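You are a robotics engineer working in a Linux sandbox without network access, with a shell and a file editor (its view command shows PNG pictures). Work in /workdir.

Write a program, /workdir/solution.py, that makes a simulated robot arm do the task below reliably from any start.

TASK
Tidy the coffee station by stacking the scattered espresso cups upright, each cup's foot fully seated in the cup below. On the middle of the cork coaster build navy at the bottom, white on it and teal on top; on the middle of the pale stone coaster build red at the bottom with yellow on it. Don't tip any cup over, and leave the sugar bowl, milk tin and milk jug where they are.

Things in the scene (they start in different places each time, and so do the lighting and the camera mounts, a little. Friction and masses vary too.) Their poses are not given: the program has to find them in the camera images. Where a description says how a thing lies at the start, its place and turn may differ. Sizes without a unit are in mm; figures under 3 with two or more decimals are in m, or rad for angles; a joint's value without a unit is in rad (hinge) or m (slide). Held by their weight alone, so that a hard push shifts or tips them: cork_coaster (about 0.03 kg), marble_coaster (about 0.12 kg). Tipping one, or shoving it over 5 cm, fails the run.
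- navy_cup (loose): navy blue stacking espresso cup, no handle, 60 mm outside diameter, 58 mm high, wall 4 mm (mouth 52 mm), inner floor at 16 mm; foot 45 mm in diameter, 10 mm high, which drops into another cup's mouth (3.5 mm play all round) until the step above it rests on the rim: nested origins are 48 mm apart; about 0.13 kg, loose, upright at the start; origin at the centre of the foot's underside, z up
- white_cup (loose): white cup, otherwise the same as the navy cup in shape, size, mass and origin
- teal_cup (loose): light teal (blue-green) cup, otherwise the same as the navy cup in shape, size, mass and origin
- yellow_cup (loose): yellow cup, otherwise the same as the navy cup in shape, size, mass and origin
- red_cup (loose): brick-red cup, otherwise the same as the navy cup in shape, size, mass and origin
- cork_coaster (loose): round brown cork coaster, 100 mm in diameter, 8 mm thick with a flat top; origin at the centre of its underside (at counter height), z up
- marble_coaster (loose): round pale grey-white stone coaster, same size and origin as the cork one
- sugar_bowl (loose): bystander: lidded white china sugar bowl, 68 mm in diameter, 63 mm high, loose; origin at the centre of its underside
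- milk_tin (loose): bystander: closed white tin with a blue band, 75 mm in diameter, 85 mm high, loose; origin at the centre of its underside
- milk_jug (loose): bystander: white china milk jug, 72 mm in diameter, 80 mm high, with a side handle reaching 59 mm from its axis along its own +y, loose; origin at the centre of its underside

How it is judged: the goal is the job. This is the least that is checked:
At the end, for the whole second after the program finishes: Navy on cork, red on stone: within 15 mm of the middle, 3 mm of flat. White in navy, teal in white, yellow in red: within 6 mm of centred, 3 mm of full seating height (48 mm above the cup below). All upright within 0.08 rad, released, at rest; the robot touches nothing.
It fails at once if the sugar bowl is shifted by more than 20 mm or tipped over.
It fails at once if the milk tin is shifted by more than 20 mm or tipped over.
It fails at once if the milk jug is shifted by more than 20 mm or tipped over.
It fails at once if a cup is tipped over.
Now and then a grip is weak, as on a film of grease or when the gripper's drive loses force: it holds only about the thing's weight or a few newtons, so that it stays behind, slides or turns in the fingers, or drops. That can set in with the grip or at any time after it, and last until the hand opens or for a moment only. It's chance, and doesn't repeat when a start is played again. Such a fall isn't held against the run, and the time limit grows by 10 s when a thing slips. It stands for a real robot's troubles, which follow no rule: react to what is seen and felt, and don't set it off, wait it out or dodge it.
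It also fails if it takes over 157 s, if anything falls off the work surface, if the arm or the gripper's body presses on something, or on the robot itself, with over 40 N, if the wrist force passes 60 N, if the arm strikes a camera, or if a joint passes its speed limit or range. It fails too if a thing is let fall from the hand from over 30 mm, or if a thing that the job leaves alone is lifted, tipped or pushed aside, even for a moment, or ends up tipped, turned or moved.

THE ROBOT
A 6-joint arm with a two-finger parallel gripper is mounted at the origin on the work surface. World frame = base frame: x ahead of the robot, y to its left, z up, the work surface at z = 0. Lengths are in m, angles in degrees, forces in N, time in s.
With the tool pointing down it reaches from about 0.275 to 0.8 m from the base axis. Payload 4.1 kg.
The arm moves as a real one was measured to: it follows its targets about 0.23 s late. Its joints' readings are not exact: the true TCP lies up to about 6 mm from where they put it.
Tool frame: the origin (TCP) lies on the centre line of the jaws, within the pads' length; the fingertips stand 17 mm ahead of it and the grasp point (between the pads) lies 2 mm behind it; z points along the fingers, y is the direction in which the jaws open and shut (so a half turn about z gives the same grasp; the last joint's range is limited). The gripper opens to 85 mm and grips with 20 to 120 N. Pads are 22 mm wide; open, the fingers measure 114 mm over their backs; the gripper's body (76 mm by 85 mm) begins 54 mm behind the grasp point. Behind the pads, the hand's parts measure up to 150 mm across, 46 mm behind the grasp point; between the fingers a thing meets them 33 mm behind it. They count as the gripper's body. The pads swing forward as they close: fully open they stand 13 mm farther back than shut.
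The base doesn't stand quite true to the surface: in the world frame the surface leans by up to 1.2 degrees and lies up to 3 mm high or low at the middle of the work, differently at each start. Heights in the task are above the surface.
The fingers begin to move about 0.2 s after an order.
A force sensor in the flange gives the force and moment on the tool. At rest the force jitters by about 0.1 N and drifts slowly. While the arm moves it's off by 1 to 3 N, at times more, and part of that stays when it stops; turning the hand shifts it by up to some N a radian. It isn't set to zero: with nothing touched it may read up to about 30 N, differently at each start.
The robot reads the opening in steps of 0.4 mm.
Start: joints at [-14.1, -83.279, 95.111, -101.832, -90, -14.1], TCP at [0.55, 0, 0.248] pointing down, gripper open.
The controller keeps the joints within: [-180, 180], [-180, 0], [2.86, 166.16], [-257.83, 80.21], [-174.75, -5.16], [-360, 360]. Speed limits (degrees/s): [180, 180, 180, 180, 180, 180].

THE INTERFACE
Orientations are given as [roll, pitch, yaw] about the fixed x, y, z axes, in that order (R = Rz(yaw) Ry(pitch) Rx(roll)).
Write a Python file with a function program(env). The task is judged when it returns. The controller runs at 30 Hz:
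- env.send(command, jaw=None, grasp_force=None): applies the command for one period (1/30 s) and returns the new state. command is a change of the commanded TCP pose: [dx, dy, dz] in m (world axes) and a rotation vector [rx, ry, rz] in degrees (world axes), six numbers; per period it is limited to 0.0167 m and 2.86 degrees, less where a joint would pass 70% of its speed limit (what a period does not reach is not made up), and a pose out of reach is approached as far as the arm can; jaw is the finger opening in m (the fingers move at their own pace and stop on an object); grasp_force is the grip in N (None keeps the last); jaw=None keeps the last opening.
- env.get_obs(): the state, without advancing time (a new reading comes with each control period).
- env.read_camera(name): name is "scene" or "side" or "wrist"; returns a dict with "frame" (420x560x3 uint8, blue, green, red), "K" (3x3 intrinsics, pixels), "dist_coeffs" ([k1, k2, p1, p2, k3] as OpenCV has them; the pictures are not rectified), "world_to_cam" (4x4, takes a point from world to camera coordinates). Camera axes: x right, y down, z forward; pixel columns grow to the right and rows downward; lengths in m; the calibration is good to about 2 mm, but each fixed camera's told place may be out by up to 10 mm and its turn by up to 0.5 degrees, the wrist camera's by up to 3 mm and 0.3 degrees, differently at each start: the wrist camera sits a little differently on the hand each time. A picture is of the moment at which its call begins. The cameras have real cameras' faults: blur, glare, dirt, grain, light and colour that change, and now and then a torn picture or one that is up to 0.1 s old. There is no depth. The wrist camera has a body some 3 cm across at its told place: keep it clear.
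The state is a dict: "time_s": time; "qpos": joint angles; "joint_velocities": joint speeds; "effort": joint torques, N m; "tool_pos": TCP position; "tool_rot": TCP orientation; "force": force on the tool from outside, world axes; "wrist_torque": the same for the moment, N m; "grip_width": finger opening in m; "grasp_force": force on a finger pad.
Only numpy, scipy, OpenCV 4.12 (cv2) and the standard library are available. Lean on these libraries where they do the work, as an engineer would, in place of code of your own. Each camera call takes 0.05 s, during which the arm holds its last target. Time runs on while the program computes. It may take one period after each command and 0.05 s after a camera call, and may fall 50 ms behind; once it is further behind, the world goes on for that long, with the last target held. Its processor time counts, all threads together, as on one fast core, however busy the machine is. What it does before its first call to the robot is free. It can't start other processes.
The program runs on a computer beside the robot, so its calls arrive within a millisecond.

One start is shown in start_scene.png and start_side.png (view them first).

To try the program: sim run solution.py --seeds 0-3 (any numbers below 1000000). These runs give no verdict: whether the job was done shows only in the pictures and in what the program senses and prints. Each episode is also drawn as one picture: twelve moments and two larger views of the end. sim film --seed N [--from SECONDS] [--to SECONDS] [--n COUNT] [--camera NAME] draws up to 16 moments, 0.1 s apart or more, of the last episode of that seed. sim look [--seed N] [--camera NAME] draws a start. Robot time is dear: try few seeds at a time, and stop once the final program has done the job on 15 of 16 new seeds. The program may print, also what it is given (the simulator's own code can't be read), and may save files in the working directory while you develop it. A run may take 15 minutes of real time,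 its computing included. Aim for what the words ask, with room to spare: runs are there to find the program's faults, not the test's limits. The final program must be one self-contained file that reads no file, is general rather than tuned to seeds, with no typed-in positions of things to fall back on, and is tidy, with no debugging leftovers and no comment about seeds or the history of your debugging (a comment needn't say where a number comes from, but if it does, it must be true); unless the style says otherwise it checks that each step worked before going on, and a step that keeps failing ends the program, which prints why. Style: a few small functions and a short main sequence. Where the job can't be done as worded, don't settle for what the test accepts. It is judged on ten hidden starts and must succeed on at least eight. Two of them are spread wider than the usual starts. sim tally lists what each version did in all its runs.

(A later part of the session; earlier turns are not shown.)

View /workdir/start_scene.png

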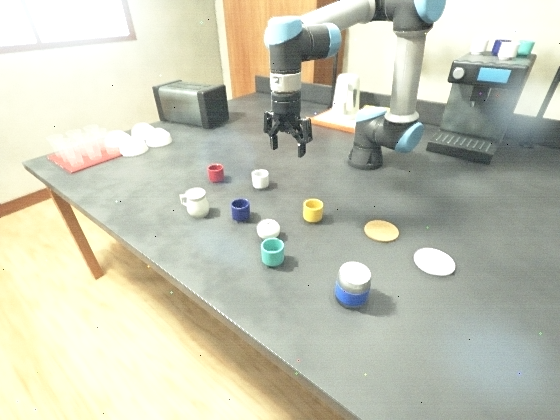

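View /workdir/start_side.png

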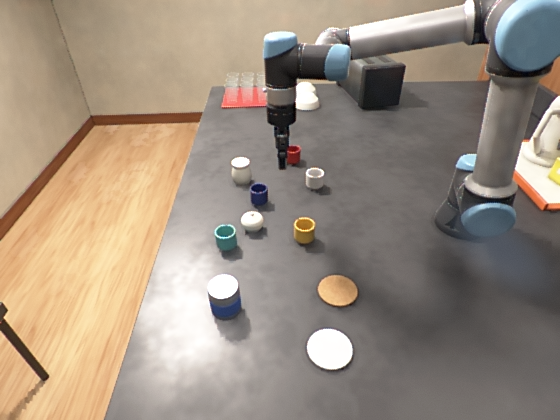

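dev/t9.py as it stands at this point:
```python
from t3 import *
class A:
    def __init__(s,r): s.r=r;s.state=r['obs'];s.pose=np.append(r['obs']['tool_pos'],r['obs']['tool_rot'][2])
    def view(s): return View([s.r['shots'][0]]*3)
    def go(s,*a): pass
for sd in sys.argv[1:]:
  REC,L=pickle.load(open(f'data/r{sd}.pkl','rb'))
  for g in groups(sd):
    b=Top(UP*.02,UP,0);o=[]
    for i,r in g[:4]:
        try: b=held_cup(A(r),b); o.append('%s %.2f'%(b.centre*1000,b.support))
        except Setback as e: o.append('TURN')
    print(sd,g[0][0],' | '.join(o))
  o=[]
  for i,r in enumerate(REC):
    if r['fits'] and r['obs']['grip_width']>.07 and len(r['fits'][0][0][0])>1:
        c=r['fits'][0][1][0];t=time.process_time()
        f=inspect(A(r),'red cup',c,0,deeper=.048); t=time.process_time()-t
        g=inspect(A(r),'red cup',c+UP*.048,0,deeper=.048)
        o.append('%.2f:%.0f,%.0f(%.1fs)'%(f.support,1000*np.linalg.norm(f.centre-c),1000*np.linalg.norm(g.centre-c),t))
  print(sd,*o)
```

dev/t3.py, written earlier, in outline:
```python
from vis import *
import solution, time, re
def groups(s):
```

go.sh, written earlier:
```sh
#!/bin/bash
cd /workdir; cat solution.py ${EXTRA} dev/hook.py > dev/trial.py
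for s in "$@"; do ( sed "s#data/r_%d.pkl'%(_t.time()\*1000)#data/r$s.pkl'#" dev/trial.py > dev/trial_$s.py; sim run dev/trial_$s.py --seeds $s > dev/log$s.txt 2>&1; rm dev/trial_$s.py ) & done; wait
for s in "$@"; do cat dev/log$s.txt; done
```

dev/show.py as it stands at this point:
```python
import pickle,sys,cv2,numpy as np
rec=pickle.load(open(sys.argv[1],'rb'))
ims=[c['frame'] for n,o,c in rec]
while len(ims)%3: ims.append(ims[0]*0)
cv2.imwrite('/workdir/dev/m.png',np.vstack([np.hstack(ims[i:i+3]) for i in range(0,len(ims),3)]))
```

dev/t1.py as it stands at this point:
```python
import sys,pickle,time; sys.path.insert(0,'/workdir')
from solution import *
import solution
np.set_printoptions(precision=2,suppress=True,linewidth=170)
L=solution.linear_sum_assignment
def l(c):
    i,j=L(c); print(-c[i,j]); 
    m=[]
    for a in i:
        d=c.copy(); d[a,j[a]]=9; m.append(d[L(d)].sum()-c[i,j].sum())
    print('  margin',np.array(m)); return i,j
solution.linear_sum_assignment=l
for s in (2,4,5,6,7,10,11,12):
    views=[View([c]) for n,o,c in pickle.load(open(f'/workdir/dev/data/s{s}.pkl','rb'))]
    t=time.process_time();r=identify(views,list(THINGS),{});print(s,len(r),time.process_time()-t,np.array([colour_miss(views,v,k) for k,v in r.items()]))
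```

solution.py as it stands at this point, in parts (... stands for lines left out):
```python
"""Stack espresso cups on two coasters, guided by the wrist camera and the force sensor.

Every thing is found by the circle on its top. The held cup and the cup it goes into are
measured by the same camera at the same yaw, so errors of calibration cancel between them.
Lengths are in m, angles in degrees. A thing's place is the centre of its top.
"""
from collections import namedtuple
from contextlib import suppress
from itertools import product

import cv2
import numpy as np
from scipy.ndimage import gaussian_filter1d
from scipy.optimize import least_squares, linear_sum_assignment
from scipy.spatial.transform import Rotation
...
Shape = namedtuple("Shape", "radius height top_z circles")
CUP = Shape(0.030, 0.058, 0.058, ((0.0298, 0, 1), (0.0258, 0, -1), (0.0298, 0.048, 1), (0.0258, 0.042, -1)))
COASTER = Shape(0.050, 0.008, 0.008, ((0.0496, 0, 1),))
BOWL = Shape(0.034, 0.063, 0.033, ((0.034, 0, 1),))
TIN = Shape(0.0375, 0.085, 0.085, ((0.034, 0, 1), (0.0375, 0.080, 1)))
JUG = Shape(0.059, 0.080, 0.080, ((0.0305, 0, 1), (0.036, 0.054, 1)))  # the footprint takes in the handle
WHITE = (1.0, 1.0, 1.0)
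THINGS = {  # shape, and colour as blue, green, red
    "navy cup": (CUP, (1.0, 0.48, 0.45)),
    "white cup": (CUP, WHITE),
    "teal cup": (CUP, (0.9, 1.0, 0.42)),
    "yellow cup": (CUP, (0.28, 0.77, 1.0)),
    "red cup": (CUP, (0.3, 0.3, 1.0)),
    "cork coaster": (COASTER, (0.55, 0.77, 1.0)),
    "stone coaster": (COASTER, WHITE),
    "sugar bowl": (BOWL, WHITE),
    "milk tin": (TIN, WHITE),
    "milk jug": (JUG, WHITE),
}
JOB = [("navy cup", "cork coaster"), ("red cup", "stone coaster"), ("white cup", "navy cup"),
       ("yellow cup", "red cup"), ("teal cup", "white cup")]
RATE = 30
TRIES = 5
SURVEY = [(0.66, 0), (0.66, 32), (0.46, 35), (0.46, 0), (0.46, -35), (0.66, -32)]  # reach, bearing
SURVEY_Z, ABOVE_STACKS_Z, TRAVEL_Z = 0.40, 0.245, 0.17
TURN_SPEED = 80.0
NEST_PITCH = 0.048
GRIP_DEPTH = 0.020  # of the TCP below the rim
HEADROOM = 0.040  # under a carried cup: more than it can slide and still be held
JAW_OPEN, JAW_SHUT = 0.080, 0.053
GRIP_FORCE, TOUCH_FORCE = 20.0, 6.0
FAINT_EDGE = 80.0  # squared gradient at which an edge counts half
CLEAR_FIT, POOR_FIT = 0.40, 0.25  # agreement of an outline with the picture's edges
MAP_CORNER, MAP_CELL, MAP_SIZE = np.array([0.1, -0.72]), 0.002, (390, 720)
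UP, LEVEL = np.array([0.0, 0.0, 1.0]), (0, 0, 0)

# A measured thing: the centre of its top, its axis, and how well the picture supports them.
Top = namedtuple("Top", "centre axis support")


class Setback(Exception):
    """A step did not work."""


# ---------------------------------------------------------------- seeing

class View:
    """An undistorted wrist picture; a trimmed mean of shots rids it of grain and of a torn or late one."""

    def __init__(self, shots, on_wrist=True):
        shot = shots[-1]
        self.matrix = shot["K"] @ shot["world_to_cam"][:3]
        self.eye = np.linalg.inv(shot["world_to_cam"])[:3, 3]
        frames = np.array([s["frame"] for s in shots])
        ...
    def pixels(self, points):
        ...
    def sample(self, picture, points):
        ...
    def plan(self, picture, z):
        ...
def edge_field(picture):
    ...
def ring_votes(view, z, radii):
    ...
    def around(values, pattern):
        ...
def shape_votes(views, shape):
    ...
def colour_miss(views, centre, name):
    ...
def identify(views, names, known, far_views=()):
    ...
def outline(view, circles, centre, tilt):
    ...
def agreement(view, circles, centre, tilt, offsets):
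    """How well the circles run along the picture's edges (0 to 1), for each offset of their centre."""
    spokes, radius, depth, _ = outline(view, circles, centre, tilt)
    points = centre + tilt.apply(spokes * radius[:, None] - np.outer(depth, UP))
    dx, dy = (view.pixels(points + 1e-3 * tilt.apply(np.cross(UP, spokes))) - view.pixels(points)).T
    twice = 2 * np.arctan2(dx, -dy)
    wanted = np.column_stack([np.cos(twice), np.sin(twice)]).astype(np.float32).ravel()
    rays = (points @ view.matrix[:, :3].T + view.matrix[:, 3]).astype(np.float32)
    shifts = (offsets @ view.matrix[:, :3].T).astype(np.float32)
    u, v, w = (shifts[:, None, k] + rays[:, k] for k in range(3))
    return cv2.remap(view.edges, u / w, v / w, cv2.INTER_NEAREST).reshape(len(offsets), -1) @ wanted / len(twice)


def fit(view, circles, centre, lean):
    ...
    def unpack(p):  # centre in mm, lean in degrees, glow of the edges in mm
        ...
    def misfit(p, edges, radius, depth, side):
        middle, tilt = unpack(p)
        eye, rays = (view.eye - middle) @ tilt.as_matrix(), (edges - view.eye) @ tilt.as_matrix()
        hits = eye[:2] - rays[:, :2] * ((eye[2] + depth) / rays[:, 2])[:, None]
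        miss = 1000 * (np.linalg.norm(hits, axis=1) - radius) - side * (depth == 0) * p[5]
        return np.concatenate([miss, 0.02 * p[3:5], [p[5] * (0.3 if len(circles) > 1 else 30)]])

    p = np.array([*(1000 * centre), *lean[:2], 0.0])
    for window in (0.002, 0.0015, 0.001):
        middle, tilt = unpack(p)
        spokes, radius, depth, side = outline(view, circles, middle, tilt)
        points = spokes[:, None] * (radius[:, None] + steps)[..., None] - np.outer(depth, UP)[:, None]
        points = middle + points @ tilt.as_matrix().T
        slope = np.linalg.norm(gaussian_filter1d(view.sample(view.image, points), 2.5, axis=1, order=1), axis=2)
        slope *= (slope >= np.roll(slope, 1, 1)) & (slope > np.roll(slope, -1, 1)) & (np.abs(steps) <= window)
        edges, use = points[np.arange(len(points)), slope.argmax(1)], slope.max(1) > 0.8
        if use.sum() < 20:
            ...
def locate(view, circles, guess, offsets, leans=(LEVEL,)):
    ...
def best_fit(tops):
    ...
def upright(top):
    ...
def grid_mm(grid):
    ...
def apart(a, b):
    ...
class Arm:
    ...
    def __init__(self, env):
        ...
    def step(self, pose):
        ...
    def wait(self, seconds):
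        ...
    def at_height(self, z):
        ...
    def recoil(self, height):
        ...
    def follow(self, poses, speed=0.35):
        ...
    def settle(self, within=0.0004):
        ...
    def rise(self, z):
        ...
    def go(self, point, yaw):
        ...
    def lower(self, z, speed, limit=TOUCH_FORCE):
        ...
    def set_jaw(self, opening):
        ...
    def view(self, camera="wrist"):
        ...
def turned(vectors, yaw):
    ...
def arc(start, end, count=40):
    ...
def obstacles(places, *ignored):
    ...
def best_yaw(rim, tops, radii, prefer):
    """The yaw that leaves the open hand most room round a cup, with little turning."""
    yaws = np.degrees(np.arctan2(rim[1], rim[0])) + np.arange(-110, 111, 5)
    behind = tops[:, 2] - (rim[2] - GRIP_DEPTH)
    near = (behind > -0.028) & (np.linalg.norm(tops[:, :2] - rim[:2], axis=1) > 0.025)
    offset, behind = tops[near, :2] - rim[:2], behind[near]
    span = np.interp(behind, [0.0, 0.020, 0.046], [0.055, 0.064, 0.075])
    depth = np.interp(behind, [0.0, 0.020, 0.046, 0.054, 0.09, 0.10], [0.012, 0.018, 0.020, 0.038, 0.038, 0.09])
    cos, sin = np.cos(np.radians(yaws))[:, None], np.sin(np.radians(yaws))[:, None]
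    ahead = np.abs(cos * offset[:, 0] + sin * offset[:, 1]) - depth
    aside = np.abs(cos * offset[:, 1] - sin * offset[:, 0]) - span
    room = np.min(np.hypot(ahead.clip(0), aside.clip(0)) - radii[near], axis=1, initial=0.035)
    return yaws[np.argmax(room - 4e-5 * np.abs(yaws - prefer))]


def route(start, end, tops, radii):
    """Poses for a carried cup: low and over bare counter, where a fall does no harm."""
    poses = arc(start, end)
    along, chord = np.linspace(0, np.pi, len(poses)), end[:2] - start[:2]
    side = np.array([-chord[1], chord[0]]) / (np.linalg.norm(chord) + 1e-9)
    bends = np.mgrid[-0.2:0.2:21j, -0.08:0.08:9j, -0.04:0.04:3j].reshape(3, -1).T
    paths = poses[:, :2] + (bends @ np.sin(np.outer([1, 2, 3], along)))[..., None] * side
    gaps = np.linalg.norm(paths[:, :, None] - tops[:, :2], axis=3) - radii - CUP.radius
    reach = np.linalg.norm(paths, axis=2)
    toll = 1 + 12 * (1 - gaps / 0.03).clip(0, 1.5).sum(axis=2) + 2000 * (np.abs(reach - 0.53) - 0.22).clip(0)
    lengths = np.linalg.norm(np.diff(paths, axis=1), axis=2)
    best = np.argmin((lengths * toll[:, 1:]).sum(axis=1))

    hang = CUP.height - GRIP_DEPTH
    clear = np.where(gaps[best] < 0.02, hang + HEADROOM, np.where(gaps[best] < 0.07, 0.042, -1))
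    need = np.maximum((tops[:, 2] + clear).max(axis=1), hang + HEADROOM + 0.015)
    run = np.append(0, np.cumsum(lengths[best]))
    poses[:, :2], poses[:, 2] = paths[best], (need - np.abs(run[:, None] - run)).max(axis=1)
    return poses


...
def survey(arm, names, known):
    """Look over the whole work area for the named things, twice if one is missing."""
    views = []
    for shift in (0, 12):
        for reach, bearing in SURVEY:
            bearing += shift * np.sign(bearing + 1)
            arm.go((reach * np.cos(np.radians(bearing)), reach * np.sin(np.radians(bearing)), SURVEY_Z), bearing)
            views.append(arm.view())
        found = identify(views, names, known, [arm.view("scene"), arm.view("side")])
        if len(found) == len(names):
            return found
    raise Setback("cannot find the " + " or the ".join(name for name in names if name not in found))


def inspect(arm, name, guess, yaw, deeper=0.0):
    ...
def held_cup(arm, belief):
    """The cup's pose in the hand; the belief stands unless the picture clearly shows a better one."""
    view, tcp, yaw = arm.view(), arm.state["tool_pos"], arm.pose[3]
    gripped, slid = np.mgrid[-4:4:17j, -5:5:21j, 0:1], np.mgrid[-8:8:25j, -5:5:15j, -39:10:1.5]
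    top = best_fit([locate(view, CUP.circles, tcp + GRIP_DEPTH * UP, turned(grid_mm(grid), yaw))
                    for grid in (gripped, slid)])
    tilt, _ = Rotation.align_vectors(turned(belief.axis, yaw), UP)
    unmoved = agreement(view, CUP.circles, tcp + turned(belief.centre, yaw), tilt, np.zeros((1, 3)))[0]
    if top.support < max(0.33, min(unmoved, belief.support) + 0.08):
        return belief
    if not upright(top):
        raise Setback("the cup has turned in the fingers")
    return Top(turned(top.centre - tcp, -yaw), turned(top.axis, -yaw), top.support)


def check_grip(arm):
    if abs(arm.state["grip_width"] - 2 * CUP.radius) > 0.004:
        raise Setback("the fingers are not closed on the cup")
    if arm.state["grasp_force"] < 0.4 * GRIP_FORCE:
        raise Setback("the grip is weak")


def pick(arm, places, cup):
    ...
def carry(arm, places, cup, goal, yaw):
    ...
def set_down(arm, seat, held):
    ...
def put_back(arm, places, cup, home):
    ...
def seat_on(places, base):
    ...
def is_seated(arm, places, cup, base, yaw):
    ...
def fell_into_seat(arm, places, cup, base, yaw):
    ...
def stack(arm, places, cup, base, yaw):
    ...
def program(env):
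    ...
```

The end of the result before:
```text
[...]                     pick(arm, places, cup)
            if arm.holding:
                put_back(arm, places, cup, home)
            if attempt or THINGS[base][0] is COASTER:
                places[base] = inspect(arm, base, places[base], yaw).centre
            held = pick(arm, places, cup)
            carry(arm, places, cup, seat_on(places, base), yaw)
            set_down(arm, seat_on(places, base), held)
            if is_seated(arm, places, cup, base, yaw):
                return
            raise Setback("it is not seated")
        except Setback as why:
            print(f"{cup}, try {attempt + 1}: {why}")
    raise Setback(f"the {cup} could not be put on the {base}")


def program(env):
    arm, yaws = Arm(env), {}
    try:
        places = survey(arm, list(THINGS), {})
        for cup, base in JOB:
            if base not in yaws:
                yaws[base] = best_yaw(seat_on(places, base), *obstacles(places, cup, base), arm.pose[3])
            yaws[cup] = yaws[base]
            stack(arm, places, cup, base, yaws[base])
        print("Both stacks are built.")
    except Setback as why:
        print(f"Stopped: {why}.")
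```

```bash
cd /workdir; cat > dev/ed.py <<'E'
s=open('solution.py').read()
def rep(a,b):
    global s
    assert s.count(a)==1,a
    s=s.replace(a,b)
rep("Every thing is found by the circle on its top. The held cup and the cup it goes into are\nmeasured by the same camera at the same yaw, so errors of calibration cancel between them.",
    "Things are found by the circles they show from above. The held cup and the cup it goes into are\nmeasured by the same camera at the same yaw, so errors of calibration largely cancel between them.")
rep("An undistorted wrist picture;","An undistorted picture;")
rep('''    spokes, radius, depth, _ = outline(view, circles, centre, tilt)
''','''    spokes, radius, depth, _ = outline(view, circles, centre, tilt)
    if len(radius) < FEWEST_POINTS:
        return np.zeros(len(offsets))
''')
rep('''        spokes, radius, depth, side = outline(view, circles, middle, tilt)
''','''        spokes, radius, depth, side = outline(view, circles, middle, tilt)
        if len(radius) < FEWEST_POINTS:
            return Top(centre, UP, 0.0)
''')
rep("use.sum() < 20","use.sum() < FEWEST_POINTS")
rep("MAP_CORNER, MAP_CELL, MAP_SIZE =","FEWEST_POINTS = 20  # of an outline, for a fit to count\nMAP_CORNER, MAP_CELL, MAP_SIZE =")
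rep("bearing += shift * np.sign(bearing + 1)","bearing += shift if bearing >= 0 else -shift")
rep('''    span = np.interp(behind''','''    # The hand's half sizes along and across the jaws, at the height of each neighbour's top.
    span = np.interp(behind''')
rep('''    reach = np.linalg.norm(paths, axis=2)
''','''    reach = np.linalg.norm(paths, axis=2)
    # Length costs more near or over a thing, and at the edges of the arm's reach.
''')
rep('''    hang = CUP.height - GRIP_DEPTH
''','''    # The cup must clear what lies under the path, and the fingers what stands beside it.
    hang = CUP.height - GRIP_DEPTH
''')
rep('''def check_grip(arm):
''','''def check_grip(arm):
    """The fingers must stand a cup's width apart and press on it."""
''')
rep('"""The cup\'s pose in the hand; the belief stands unless the picture clearly shows a better one."""','"""The held cup relative to the hand; the belief stands unless the picture clearly shows better."""')
open('solution.py','w').write(s)
E
python3 dev/ed.py; (cd dev; python3 t9.py 29 | tail -2); for r in 100-101 102-103 104-105 106-107; do sim run solution.py --seeds $r > dev/f$r.txt 2>&1 & done; wait; cat dev/f10*.txt
```

```text
29 35 [-1.  -0.1 19.8] 0.65 | [-1.  -0.1 19.8] 0.65 | [-1.  -0.1 19.8] 0.65 | [-1.  -0.1 19.8] 0.65
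29 0.57:0,0(0.7s) 0.67:0,0(0.6s) 0.73:0,0(0.6s) 0.77:0,0(0.6s) 0.74:0,0(0.7s) 0.67:0,0(0.7s) 0.83:0,0(0.6s) 0.75:0,0(0.6s) 0.77:0,0(0.7s) 0.79:0,0(0.7s)
seed 100: ran (96.13 s, 2.9 s of it while the program computed)
  peaks (forces smoothed over 0.04 s; joint_speed as a share of its limit): {'wrist_N': 12.78, 'joint_speed': 0.4}
  printed:
    Both stacks are built.
seed 101: ran (104.8 s, 2.87 s of it while the program computed)
  peaks (forces smoothed over 0.04 s; joint_speed as a share of its limit): {'wrist_N': 13.59, 'joint_speed': 0.4}
  printed:
    Both stacks are built.
seed 100 drawn, picture: /workdir/pics/film_43_100.png
seed 101 drawn, picture: /workdir/pics/film_43_101.png
2 run
seed 102: ran (111.24 s, 3.08 s of it while the program computed)
  peaks (forces smoothed over 0.04 s; joint_speed as a share of its limit): {'wrist_N': 13.2, 'joint_speed': 0.46}
  printed:
    Both stacks are built.
seed 103: ran (102.02 s, 2.69 s of it while the program computed)
  peaks (forces smoothed over 0.04 s; joint_speed as a share of its limit): {'wrist_N': 14.64, 'joint_speed': 0.52}
  printed:
    Both stacks are built.
seed 102 drawn, picture: /workdir/pics/film_44_102.png
seed 103 drawn, picture: /workdir/pics/film_44_103.png
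2 run
seed 104: ran (105.29 s, 2.62 s of it while the program computed)
  peaks (forces smoothed over 0.04 s; joint_speed as a share of its limit): {'wrist_N': 12.54, 'joint_speed': 0.4}
  printed:
    Both stacks are built.
seed 105: ran (96.42 s, 2.66 s of it while the program computed)
  peaks (forces smoothed over 0.04 s; joint_speed as a share of its limit): {'wrist_N': 19.43, 'joint_speed': 0.59}
  printed:
    Both stacks are built.
seed 104 drawn, picture: /workdir/pics/film_41_104.png
seed 105 drawn, picture: /workdir/pics/film_41_105.png
2 run
seed 106: ran (99.52 s, 2.56 s of it while the program computed)
  peaks (forces smoothed over 0.04 s; joint_speed as a share of its limit): {'wrist_N': 17.26, 'joint_speed': 0.4}
  printed:
    Both stacks are built.
seed 107: ran (98.32 s, 2.95 s of it while the program computed)
  peaks (forces smoothed over 0.04 s; joint_speed as a share of its limit): {'wrist_N': 13.18, 'joint_speed': 0.4}
  printed:
    Both stacks are built.
seed 106 drawn, picture: /workdir/pics/film_38_106.png
seed 107 drawn, picture: /workdir/pics/film_38_107.png
2 run
```

```bash
cd /workdir; cat > dev/ends.py <<'E'
import sys,glob,cv2,numpy as np,os
ims=[]
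for s in sys.argv[1:]:
    f=max(glob.glob(f'/workdir/pics/film_*_{s}.png'),key=os.path.getmtime); im=cv2.imread(f)[675:].copy()
    im=np.hstack([im[:380,130:470],im[60:440,680:1060]]); cv2.putText(im,s,(5,40),0,1,(0,255,0),2); ims.append(im)
cv2.imwrite('/workdir/dev/m.png',np.vstack([np.hstack(ims[i:i+2]) for i in range(0,len(ims),2)]))
E
python3 dev/ends.py 100 101 102 103 104 105 106 107; sim tally | tail -4
```

View /workdir/dev/m.png

```text
version 27, dev/trial_29.py: 1 runs, on seeds 29; peak wrist force 17 N, highest fall 0 mm, largest shift of a thing to be left alone 0 mm
version 28, dev/trial_26.py: 1 runs, on seeds 26; peak wrist force 16 N, highest fall 0 mm, largest shift of a thing to be left alone 0 mm
version 29, dev/trial_28.py: 1 runs, on seeds 28; peak wrist force 21 N, highest fall 0 mm, largest shift of a thing to be left alone 0 mm
version 30, solution.py as it stands: 8 runs, on seeds 100-107; peak wrist force 19 N, highest fall 0 mm, largest shift of a thing to be left alone 0 mm
```

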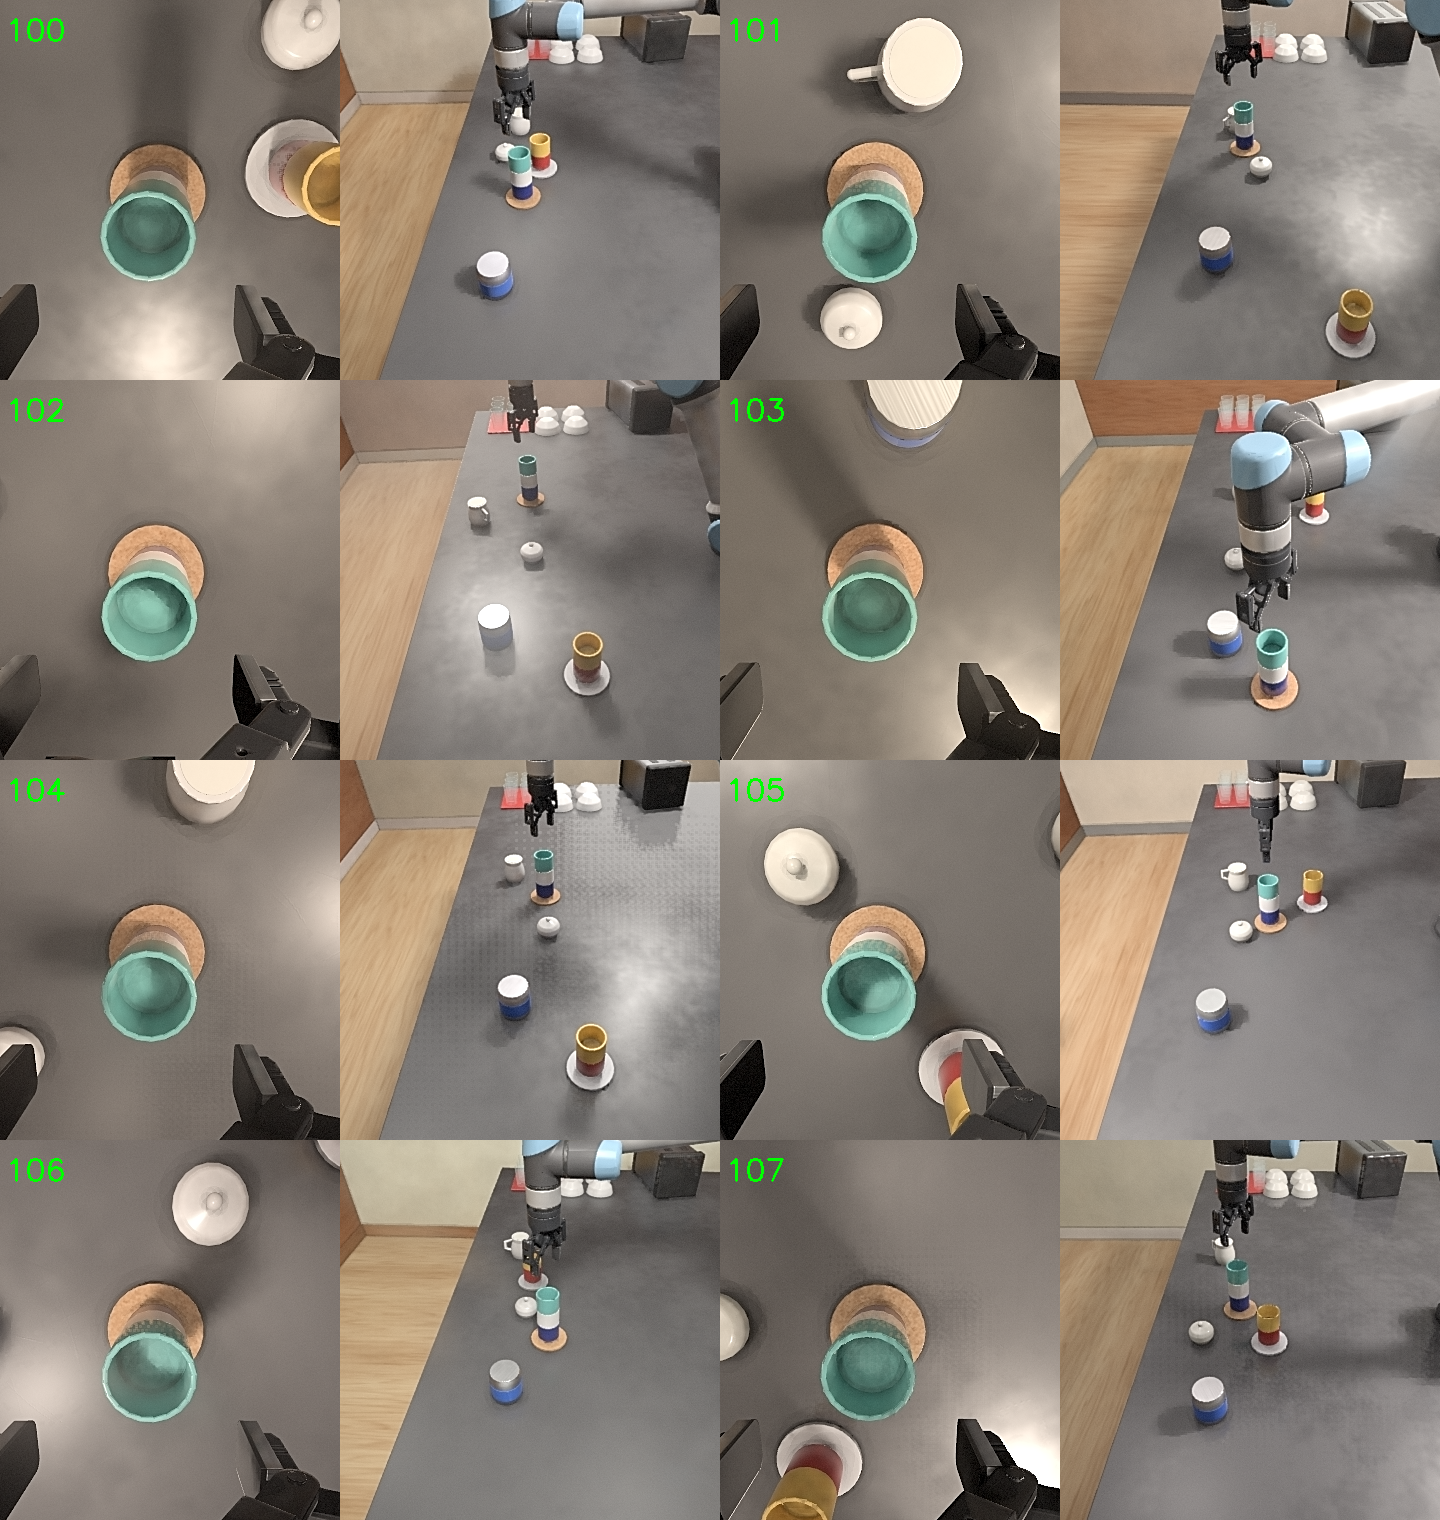

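```bash
cd /workdir; (cat dev/fault.py; echo "PLAN={'navy cup':'mid','red cup':'above','teal cup':'mid'}") > dev/f1.py; EXTRA=dev/f1.py dev/go.sh 26 | grep -v "held_cup\|lower touch True above floor [4-8]"; for r in 108-109 110-111 112-113 114-115; do sim run solution.py --seeds $r > dev/g$r.txt 2>&1 & done; wait; cat dev/g1*.txt; python3 dev/ends.py 108 109 110 111 112 113 114 115; sim tally
```

View /workdir/dev/m.png

```text
seed 26: ran (152.67 s, 13.28 s of it while the program computed)
  peaks (forces smoothed over 0.04 s; joint_speed as a share of its limit): {'wrist_N': 4.29, 'joint_speed': 0.4}
  printed:
    margins [20 22 20 29 29 15 15 45 40 40] scores [42 76 64 81 57 80 74 82 65 78]
    15.0 identify navy cup [508 -23] white cup [390 184] teal cup [ 486 -207] yellow cup [674 234] red cup [ 584 -215] cork coaster [ 459 -381] stone coaster [480 512] sugar bowl [654 -14] milk tin [716 348] milk jug [ 674 -337]
    17.0 inspect cork coaster yaw -30 d [-0.1  0.8  3.7] at [ 459.9 -381.2   11.7] lean [0.3 0.9] sup 0.88 v8
    19.5 inspect navy cup yaw -28 d [-0.4  1.4 -1.4] at [507.6 -22.6  56.6] lean [0.1 0.8] sup 0.43 v9
    INJECT open
    navy cup, try 1: the cup slipped out of the hand
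    margins [9] scores [9]
    margins [14] scores [11]
    margins [12] scores [11]
    navy cup, try 2: cannot find the navy cup
    margins [18] scores [2]
    margins [14] scores [11]
    margins [12] scores [11]
    navy cup, try 3: cannot find the navy cup
    margins [18] scores [2]
    margins [14] scores [11]
    margins [12] scores [11]
    navy cup, try 4: cannot find the navy cup
    margins [18] scores [2]
    margins [14] scores [11]
    margins [12] scores [11]
    navy cup, try 5: cannot find the navy cup
    Stopped: the navy cup could not be put on the cork coaster.
seed 26 drawn, picture: /workdir/pics/film_45_26.png
1 run
seed 108: ran (100.64 s, 2.74 s of it while the program computed)
  peaks (forces smoothed over 0.04 s; joint_speed as a share of its limit): {'wrist_N': 17.35, 'joint_speed': 0.49}
  printed:
    Both stacks are built.
seed 109: ran (113.72 s, 2.58 s of it while the program computed)
  peaks (forces smoothed over 0.04 s; joint_speed as a share of its limit): {'wrist_N': 13.32, 'joint_speed': 0.41}
  printed:
    yellow cup, try 1: the cup slipped out of the hand
    Both stacks are built.
seed 108 drawn, picture: /workdir/pics/film_52_108.png
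seed 109 drawn, picture: /workdir/pics/film_52_109.png
2 run
seed 110: ran (106.09 s, 2.29 s of it while the program computed)
  peaks (forces smoothed over 0.04 s; joint_speed as a share of its limit): {'wrist_N': 13.31, 'joint_speed': 0.4}
  printed:
    Both stacks are built.
seed 111: ran (109.53 s, 3.17 s of it while the program computed)
  peaks (forces smoothed over 0.04 s; joint_speed as a share of its limit): {'wrist_N': 13.52, 'joint_speed': 0.4}
  printed:
    teal cup, try 1: the cup slipped out of the hand
    Both stacks are built.
seed 110 drawn, picture: /workdir/pics/film_51_110.png
seed 111 drawn, picture: /workdir/pics/film_51_111.png
2 run
seed 112: ran (106.23 s, 2.73 s of it while the program computed)
  peaks (forces smoothed over 0.04 s; joint_speed as a share of its limit): {'wrist_N': 21.69, 'joint_speed': 0.4}
  printed:
    Both stacks are built.
seed 113: ran (103.05 s, 2.65 s of it while the program computed)
  peaks (forces smoothed over 0.04 s; joint_speed as a share of its limit): {'wrist_N': 19.86, 'joint_speed': 0.4}
  printed:
    Both stacks are built.
seed 112 drawn, picture: /workdir/pics/film_53_112.png
seed 113 drawn, picture: /workdir/pics/film_53_113.png
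2 run
seed 114: ran (100.13 s, 2.87 s of it while the program computed)
  peaks (forces smoothed over 0.04 s; joint_speed as a share of its limit): {'wrist_N': 15.1, 'joint_speed': 0.4}
  printed:
    Both stacks are built.
seed 115: ran (95.52 s, 2.39 s of it while the program computed)
  peaks (forces smoothed over 0.04 s; joint_speed as a share of its limit): {'wrist_N': 20.67, 'joint_speed': 0.4}
  printed:
    Both stacks are built.
seed 114 drawn, picture: /workdir/pics/film_49_114.png
seed 115 drawn, picture: /workdir/pics/film_49_115.png
2 run
versions 1-19: 26 runs
version 20, dev/trial_25.py: 1 runs, on seeds 25; peak wrist force 20 N, highest fall 27 mm, largest shift of a thing to be left alone 0 mm
version 21, dev/trial_26.py: 1 runs, on seeds 26; peak wrist force 62 N, highest fall 0 mm, largest shift of a thing to be left alone 1 mm
version 22, dev/trial_24.py: 1 runs, on seeds 24; peak wrist force 10 N, highest fall 0 mm, largest shift of a thing to be left alone 0 mm
version 23, dev/trial_28.py: 1 runs, on seeds 28; peak wrist force 9 N, highest fall 0 mm, largest shift of a thing to be left alone 0 mm
version 24, dev/trial_29.py: 1 runs, on seeds 29; peak wrist force 22 N, highest fall 0 mm, largest shift of a thing to be left alone 0 mm
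version 25, dev/trial_26.py: 1 runs, on seeds 26; peak wrist force 28 N, highest fall 0 mm, largest shift of a thing to be left alone 0 mm
version 26, dev/trial_24.py: 1 runs, on seeds 24; peak wrist force 13 N, highest fall 0 mm, largest shift of a thing to be left alone 0 mm
version 27, dev/trial_29.py: 1 runs, on seeds 29; peak wrist force 17 N, highest fall 0 mm, largest shift of a thing to be left alone 0 mm
version 28, dev/trial_26.py: 1 runs, on seeds 26; peak wrist force 16 N, highest fall 0 mm, largest shift of a thing to be left alone 0 mm
version 29, dev/trial_28.py: 1 runs, on seeds 28; peak wrist force 21 N, highest fall 0 mm, largest shift of a thing to be left alone 0 mm
version 30, solution.py as it stands: 16 runs, on seeds 100-115; peak wrist force 22 N, highest fall 11 mm, largest shift of a thing to be left alone 0 mm
version 31, dev/trial_26.py: 1 runs, on seeds 26; peak wrist force 4 N, highest fall 43 mm, largest shift of a thing to be left alone 0 mm
```

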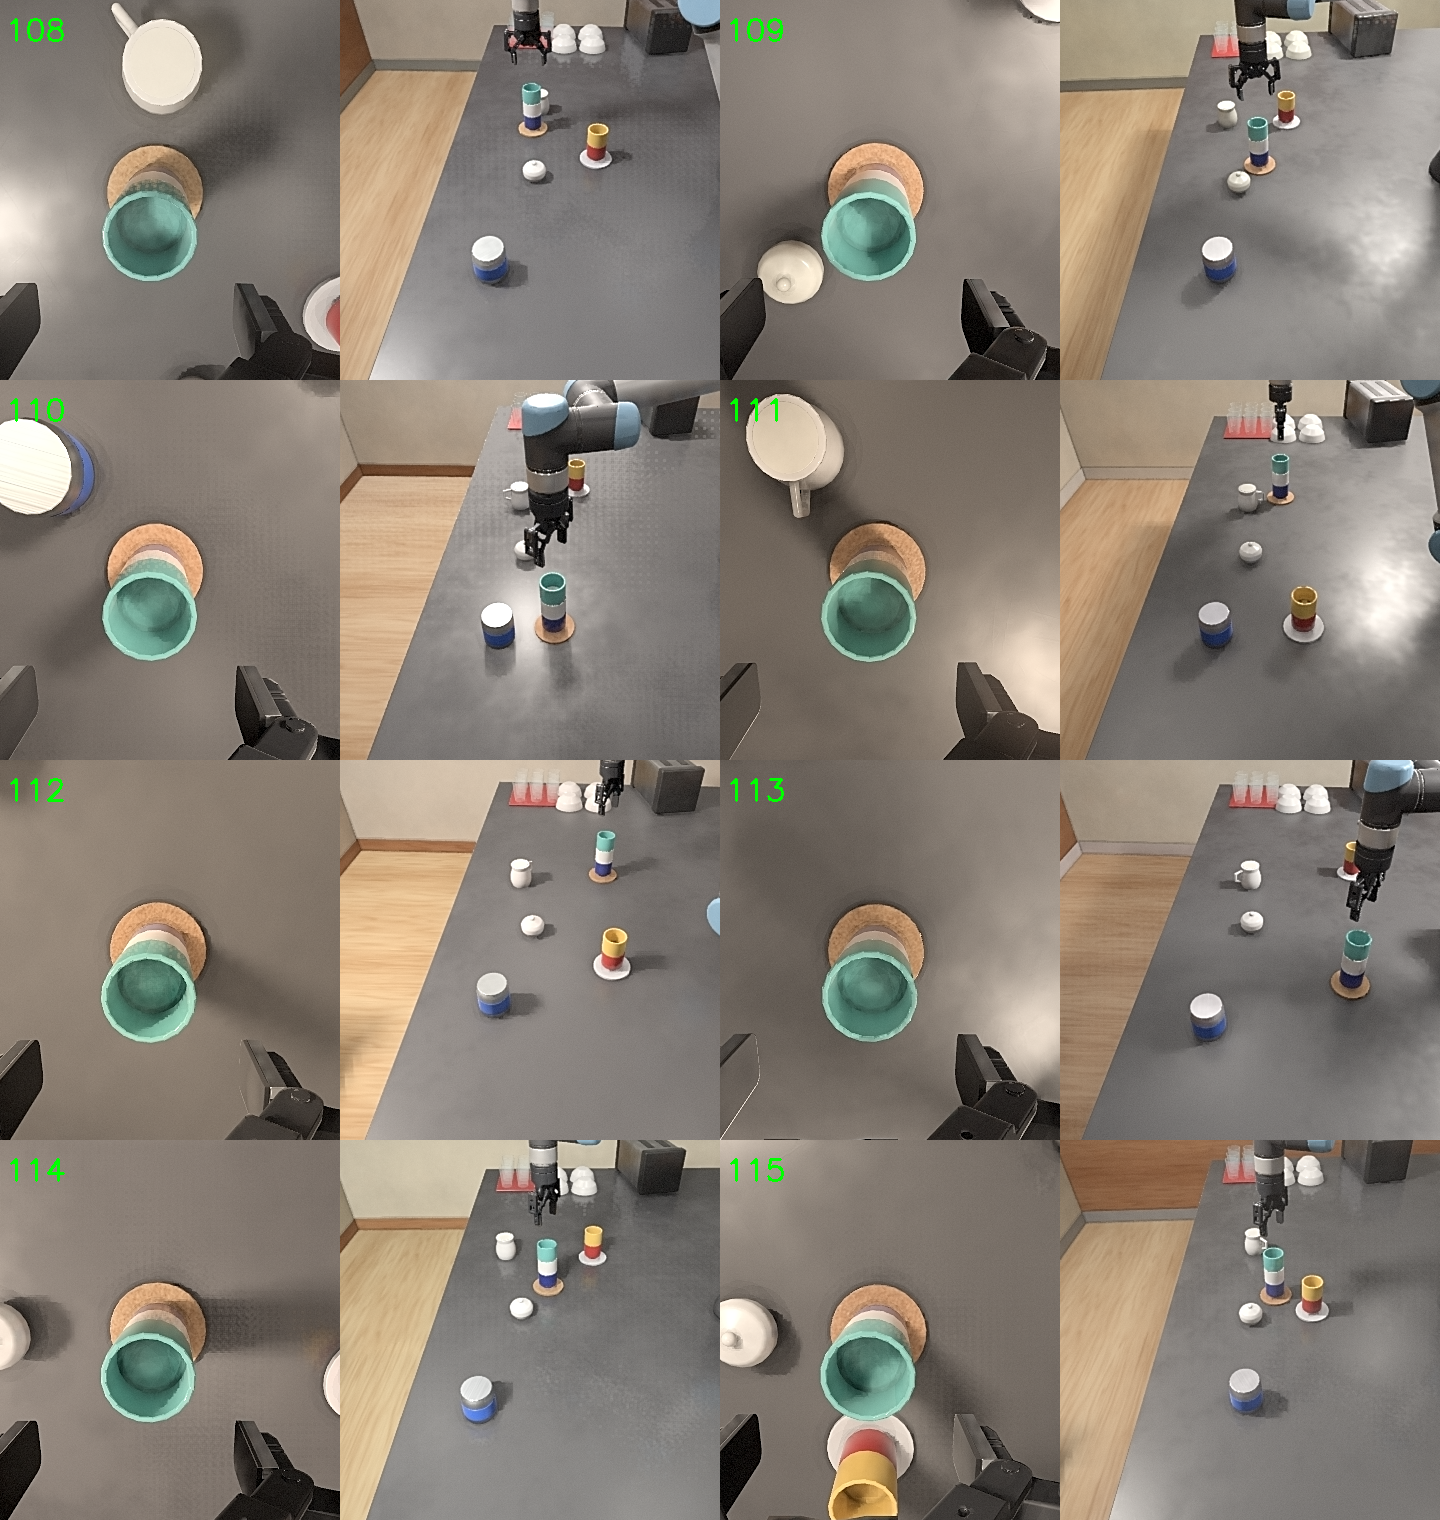

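```bash
cd /workdir; sim film --seed 26 --from 24 --to 26.2 --n 12 --camera scene; cd dev; python3 - <<'E'
from t3 import *
REC,L=pickle.load(open('data/r26.pkl','rb'))
sheet([REC[i]['shots'][0]['frame'] for i in (11,15,16)])
print(L[(L[:,0]>23.5)&(L[:,0]<26)][::4][:,[0,1,2,3,7]]*[1,1e3,1e3,1e3,1e3])
E
ls -t ../pics | head -1
```

View /workdir/dev/m.png

```text
picture: /workdir/pics/part_1_26.png
[[  23.5  507.4  -22.8   87.3   60. ]
 [  23.6  507.3  -23.    90.4   60. ]
 [  23.8  505.7  -24.5   92.    60. ]
 [  23.9  501.2  -28.8   92.6   60. ]
 [  24.1  493.5  -36.2   92.8   60. ]
 [  24.2  482.5  -46.9   92.9   60. ]
 [  24.3  468.7  -60.9   93.    60. ]
 [  24.4  453.2  -77.8   95.2   60. ]
 [  24.6  437.1  -97.9   98.2   60. ]
 [  24.7  421.5 -121.9   99.4   63.6]
 [  24.9  409.  -149.7   99.9   66. ]
 [  25.   400.7 -187.8  100.    52.9]
 [  25.1  399.5 -209.2  102.9   52.9]
 [  25.2  399.1 -225.   109.9   61.2]
 [  25.4  398.8 -230.8  113.2   79. ]
 [  25.5  398.7 -232.7  114.4   80.2]
 [  25.6  398.6 -233.4  115.    80.2]
 [  25.8  398.5 -233.5  119.7   80.2]
 [  25.9  398.7 -233.7  134.1   80.2]]
part_1_26.png
```

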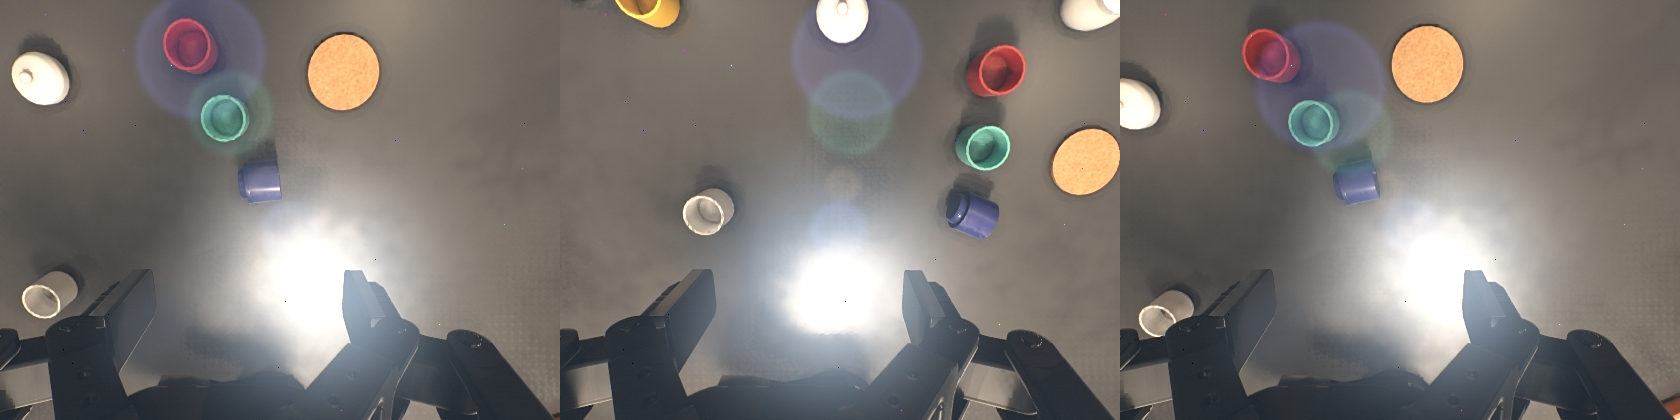

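```bash
cd /workdir; cp solution.py dev/tested.py; sed -i 's/low and over bare counter, where a fall does no harm\./low and, where there is room, over bare counter in case it falls./' solution.py; diff dev/tested.py solution.py; python3 -c "import solution"; awk 'length>120' solution.py; grep -n -i "seed\|open(\|debug" solution.py; rm -rf __pycache__ dev/data; sim tally | tail -3
```

```text
382c382
<     """Poses for a carried cup: low and over bare counter, where a fall does no harm."""
---
>     """Poses for a carried cup: low and, where there is room, over bare counter in case it falls."""
version 30, solution.py: 16 runs, on seeds 100-115; peak wrist force 22 N, highest fall 11 mm, largest shift of a thing to be left alone 0 mm
version 31, dev/trial_26.py: 1 runs, on seeds 26; peak wrist force 4 N, highest fall 43 mm, largest shift of a thing to be left alone 0 mm
The program as it stands hasn't run.
```

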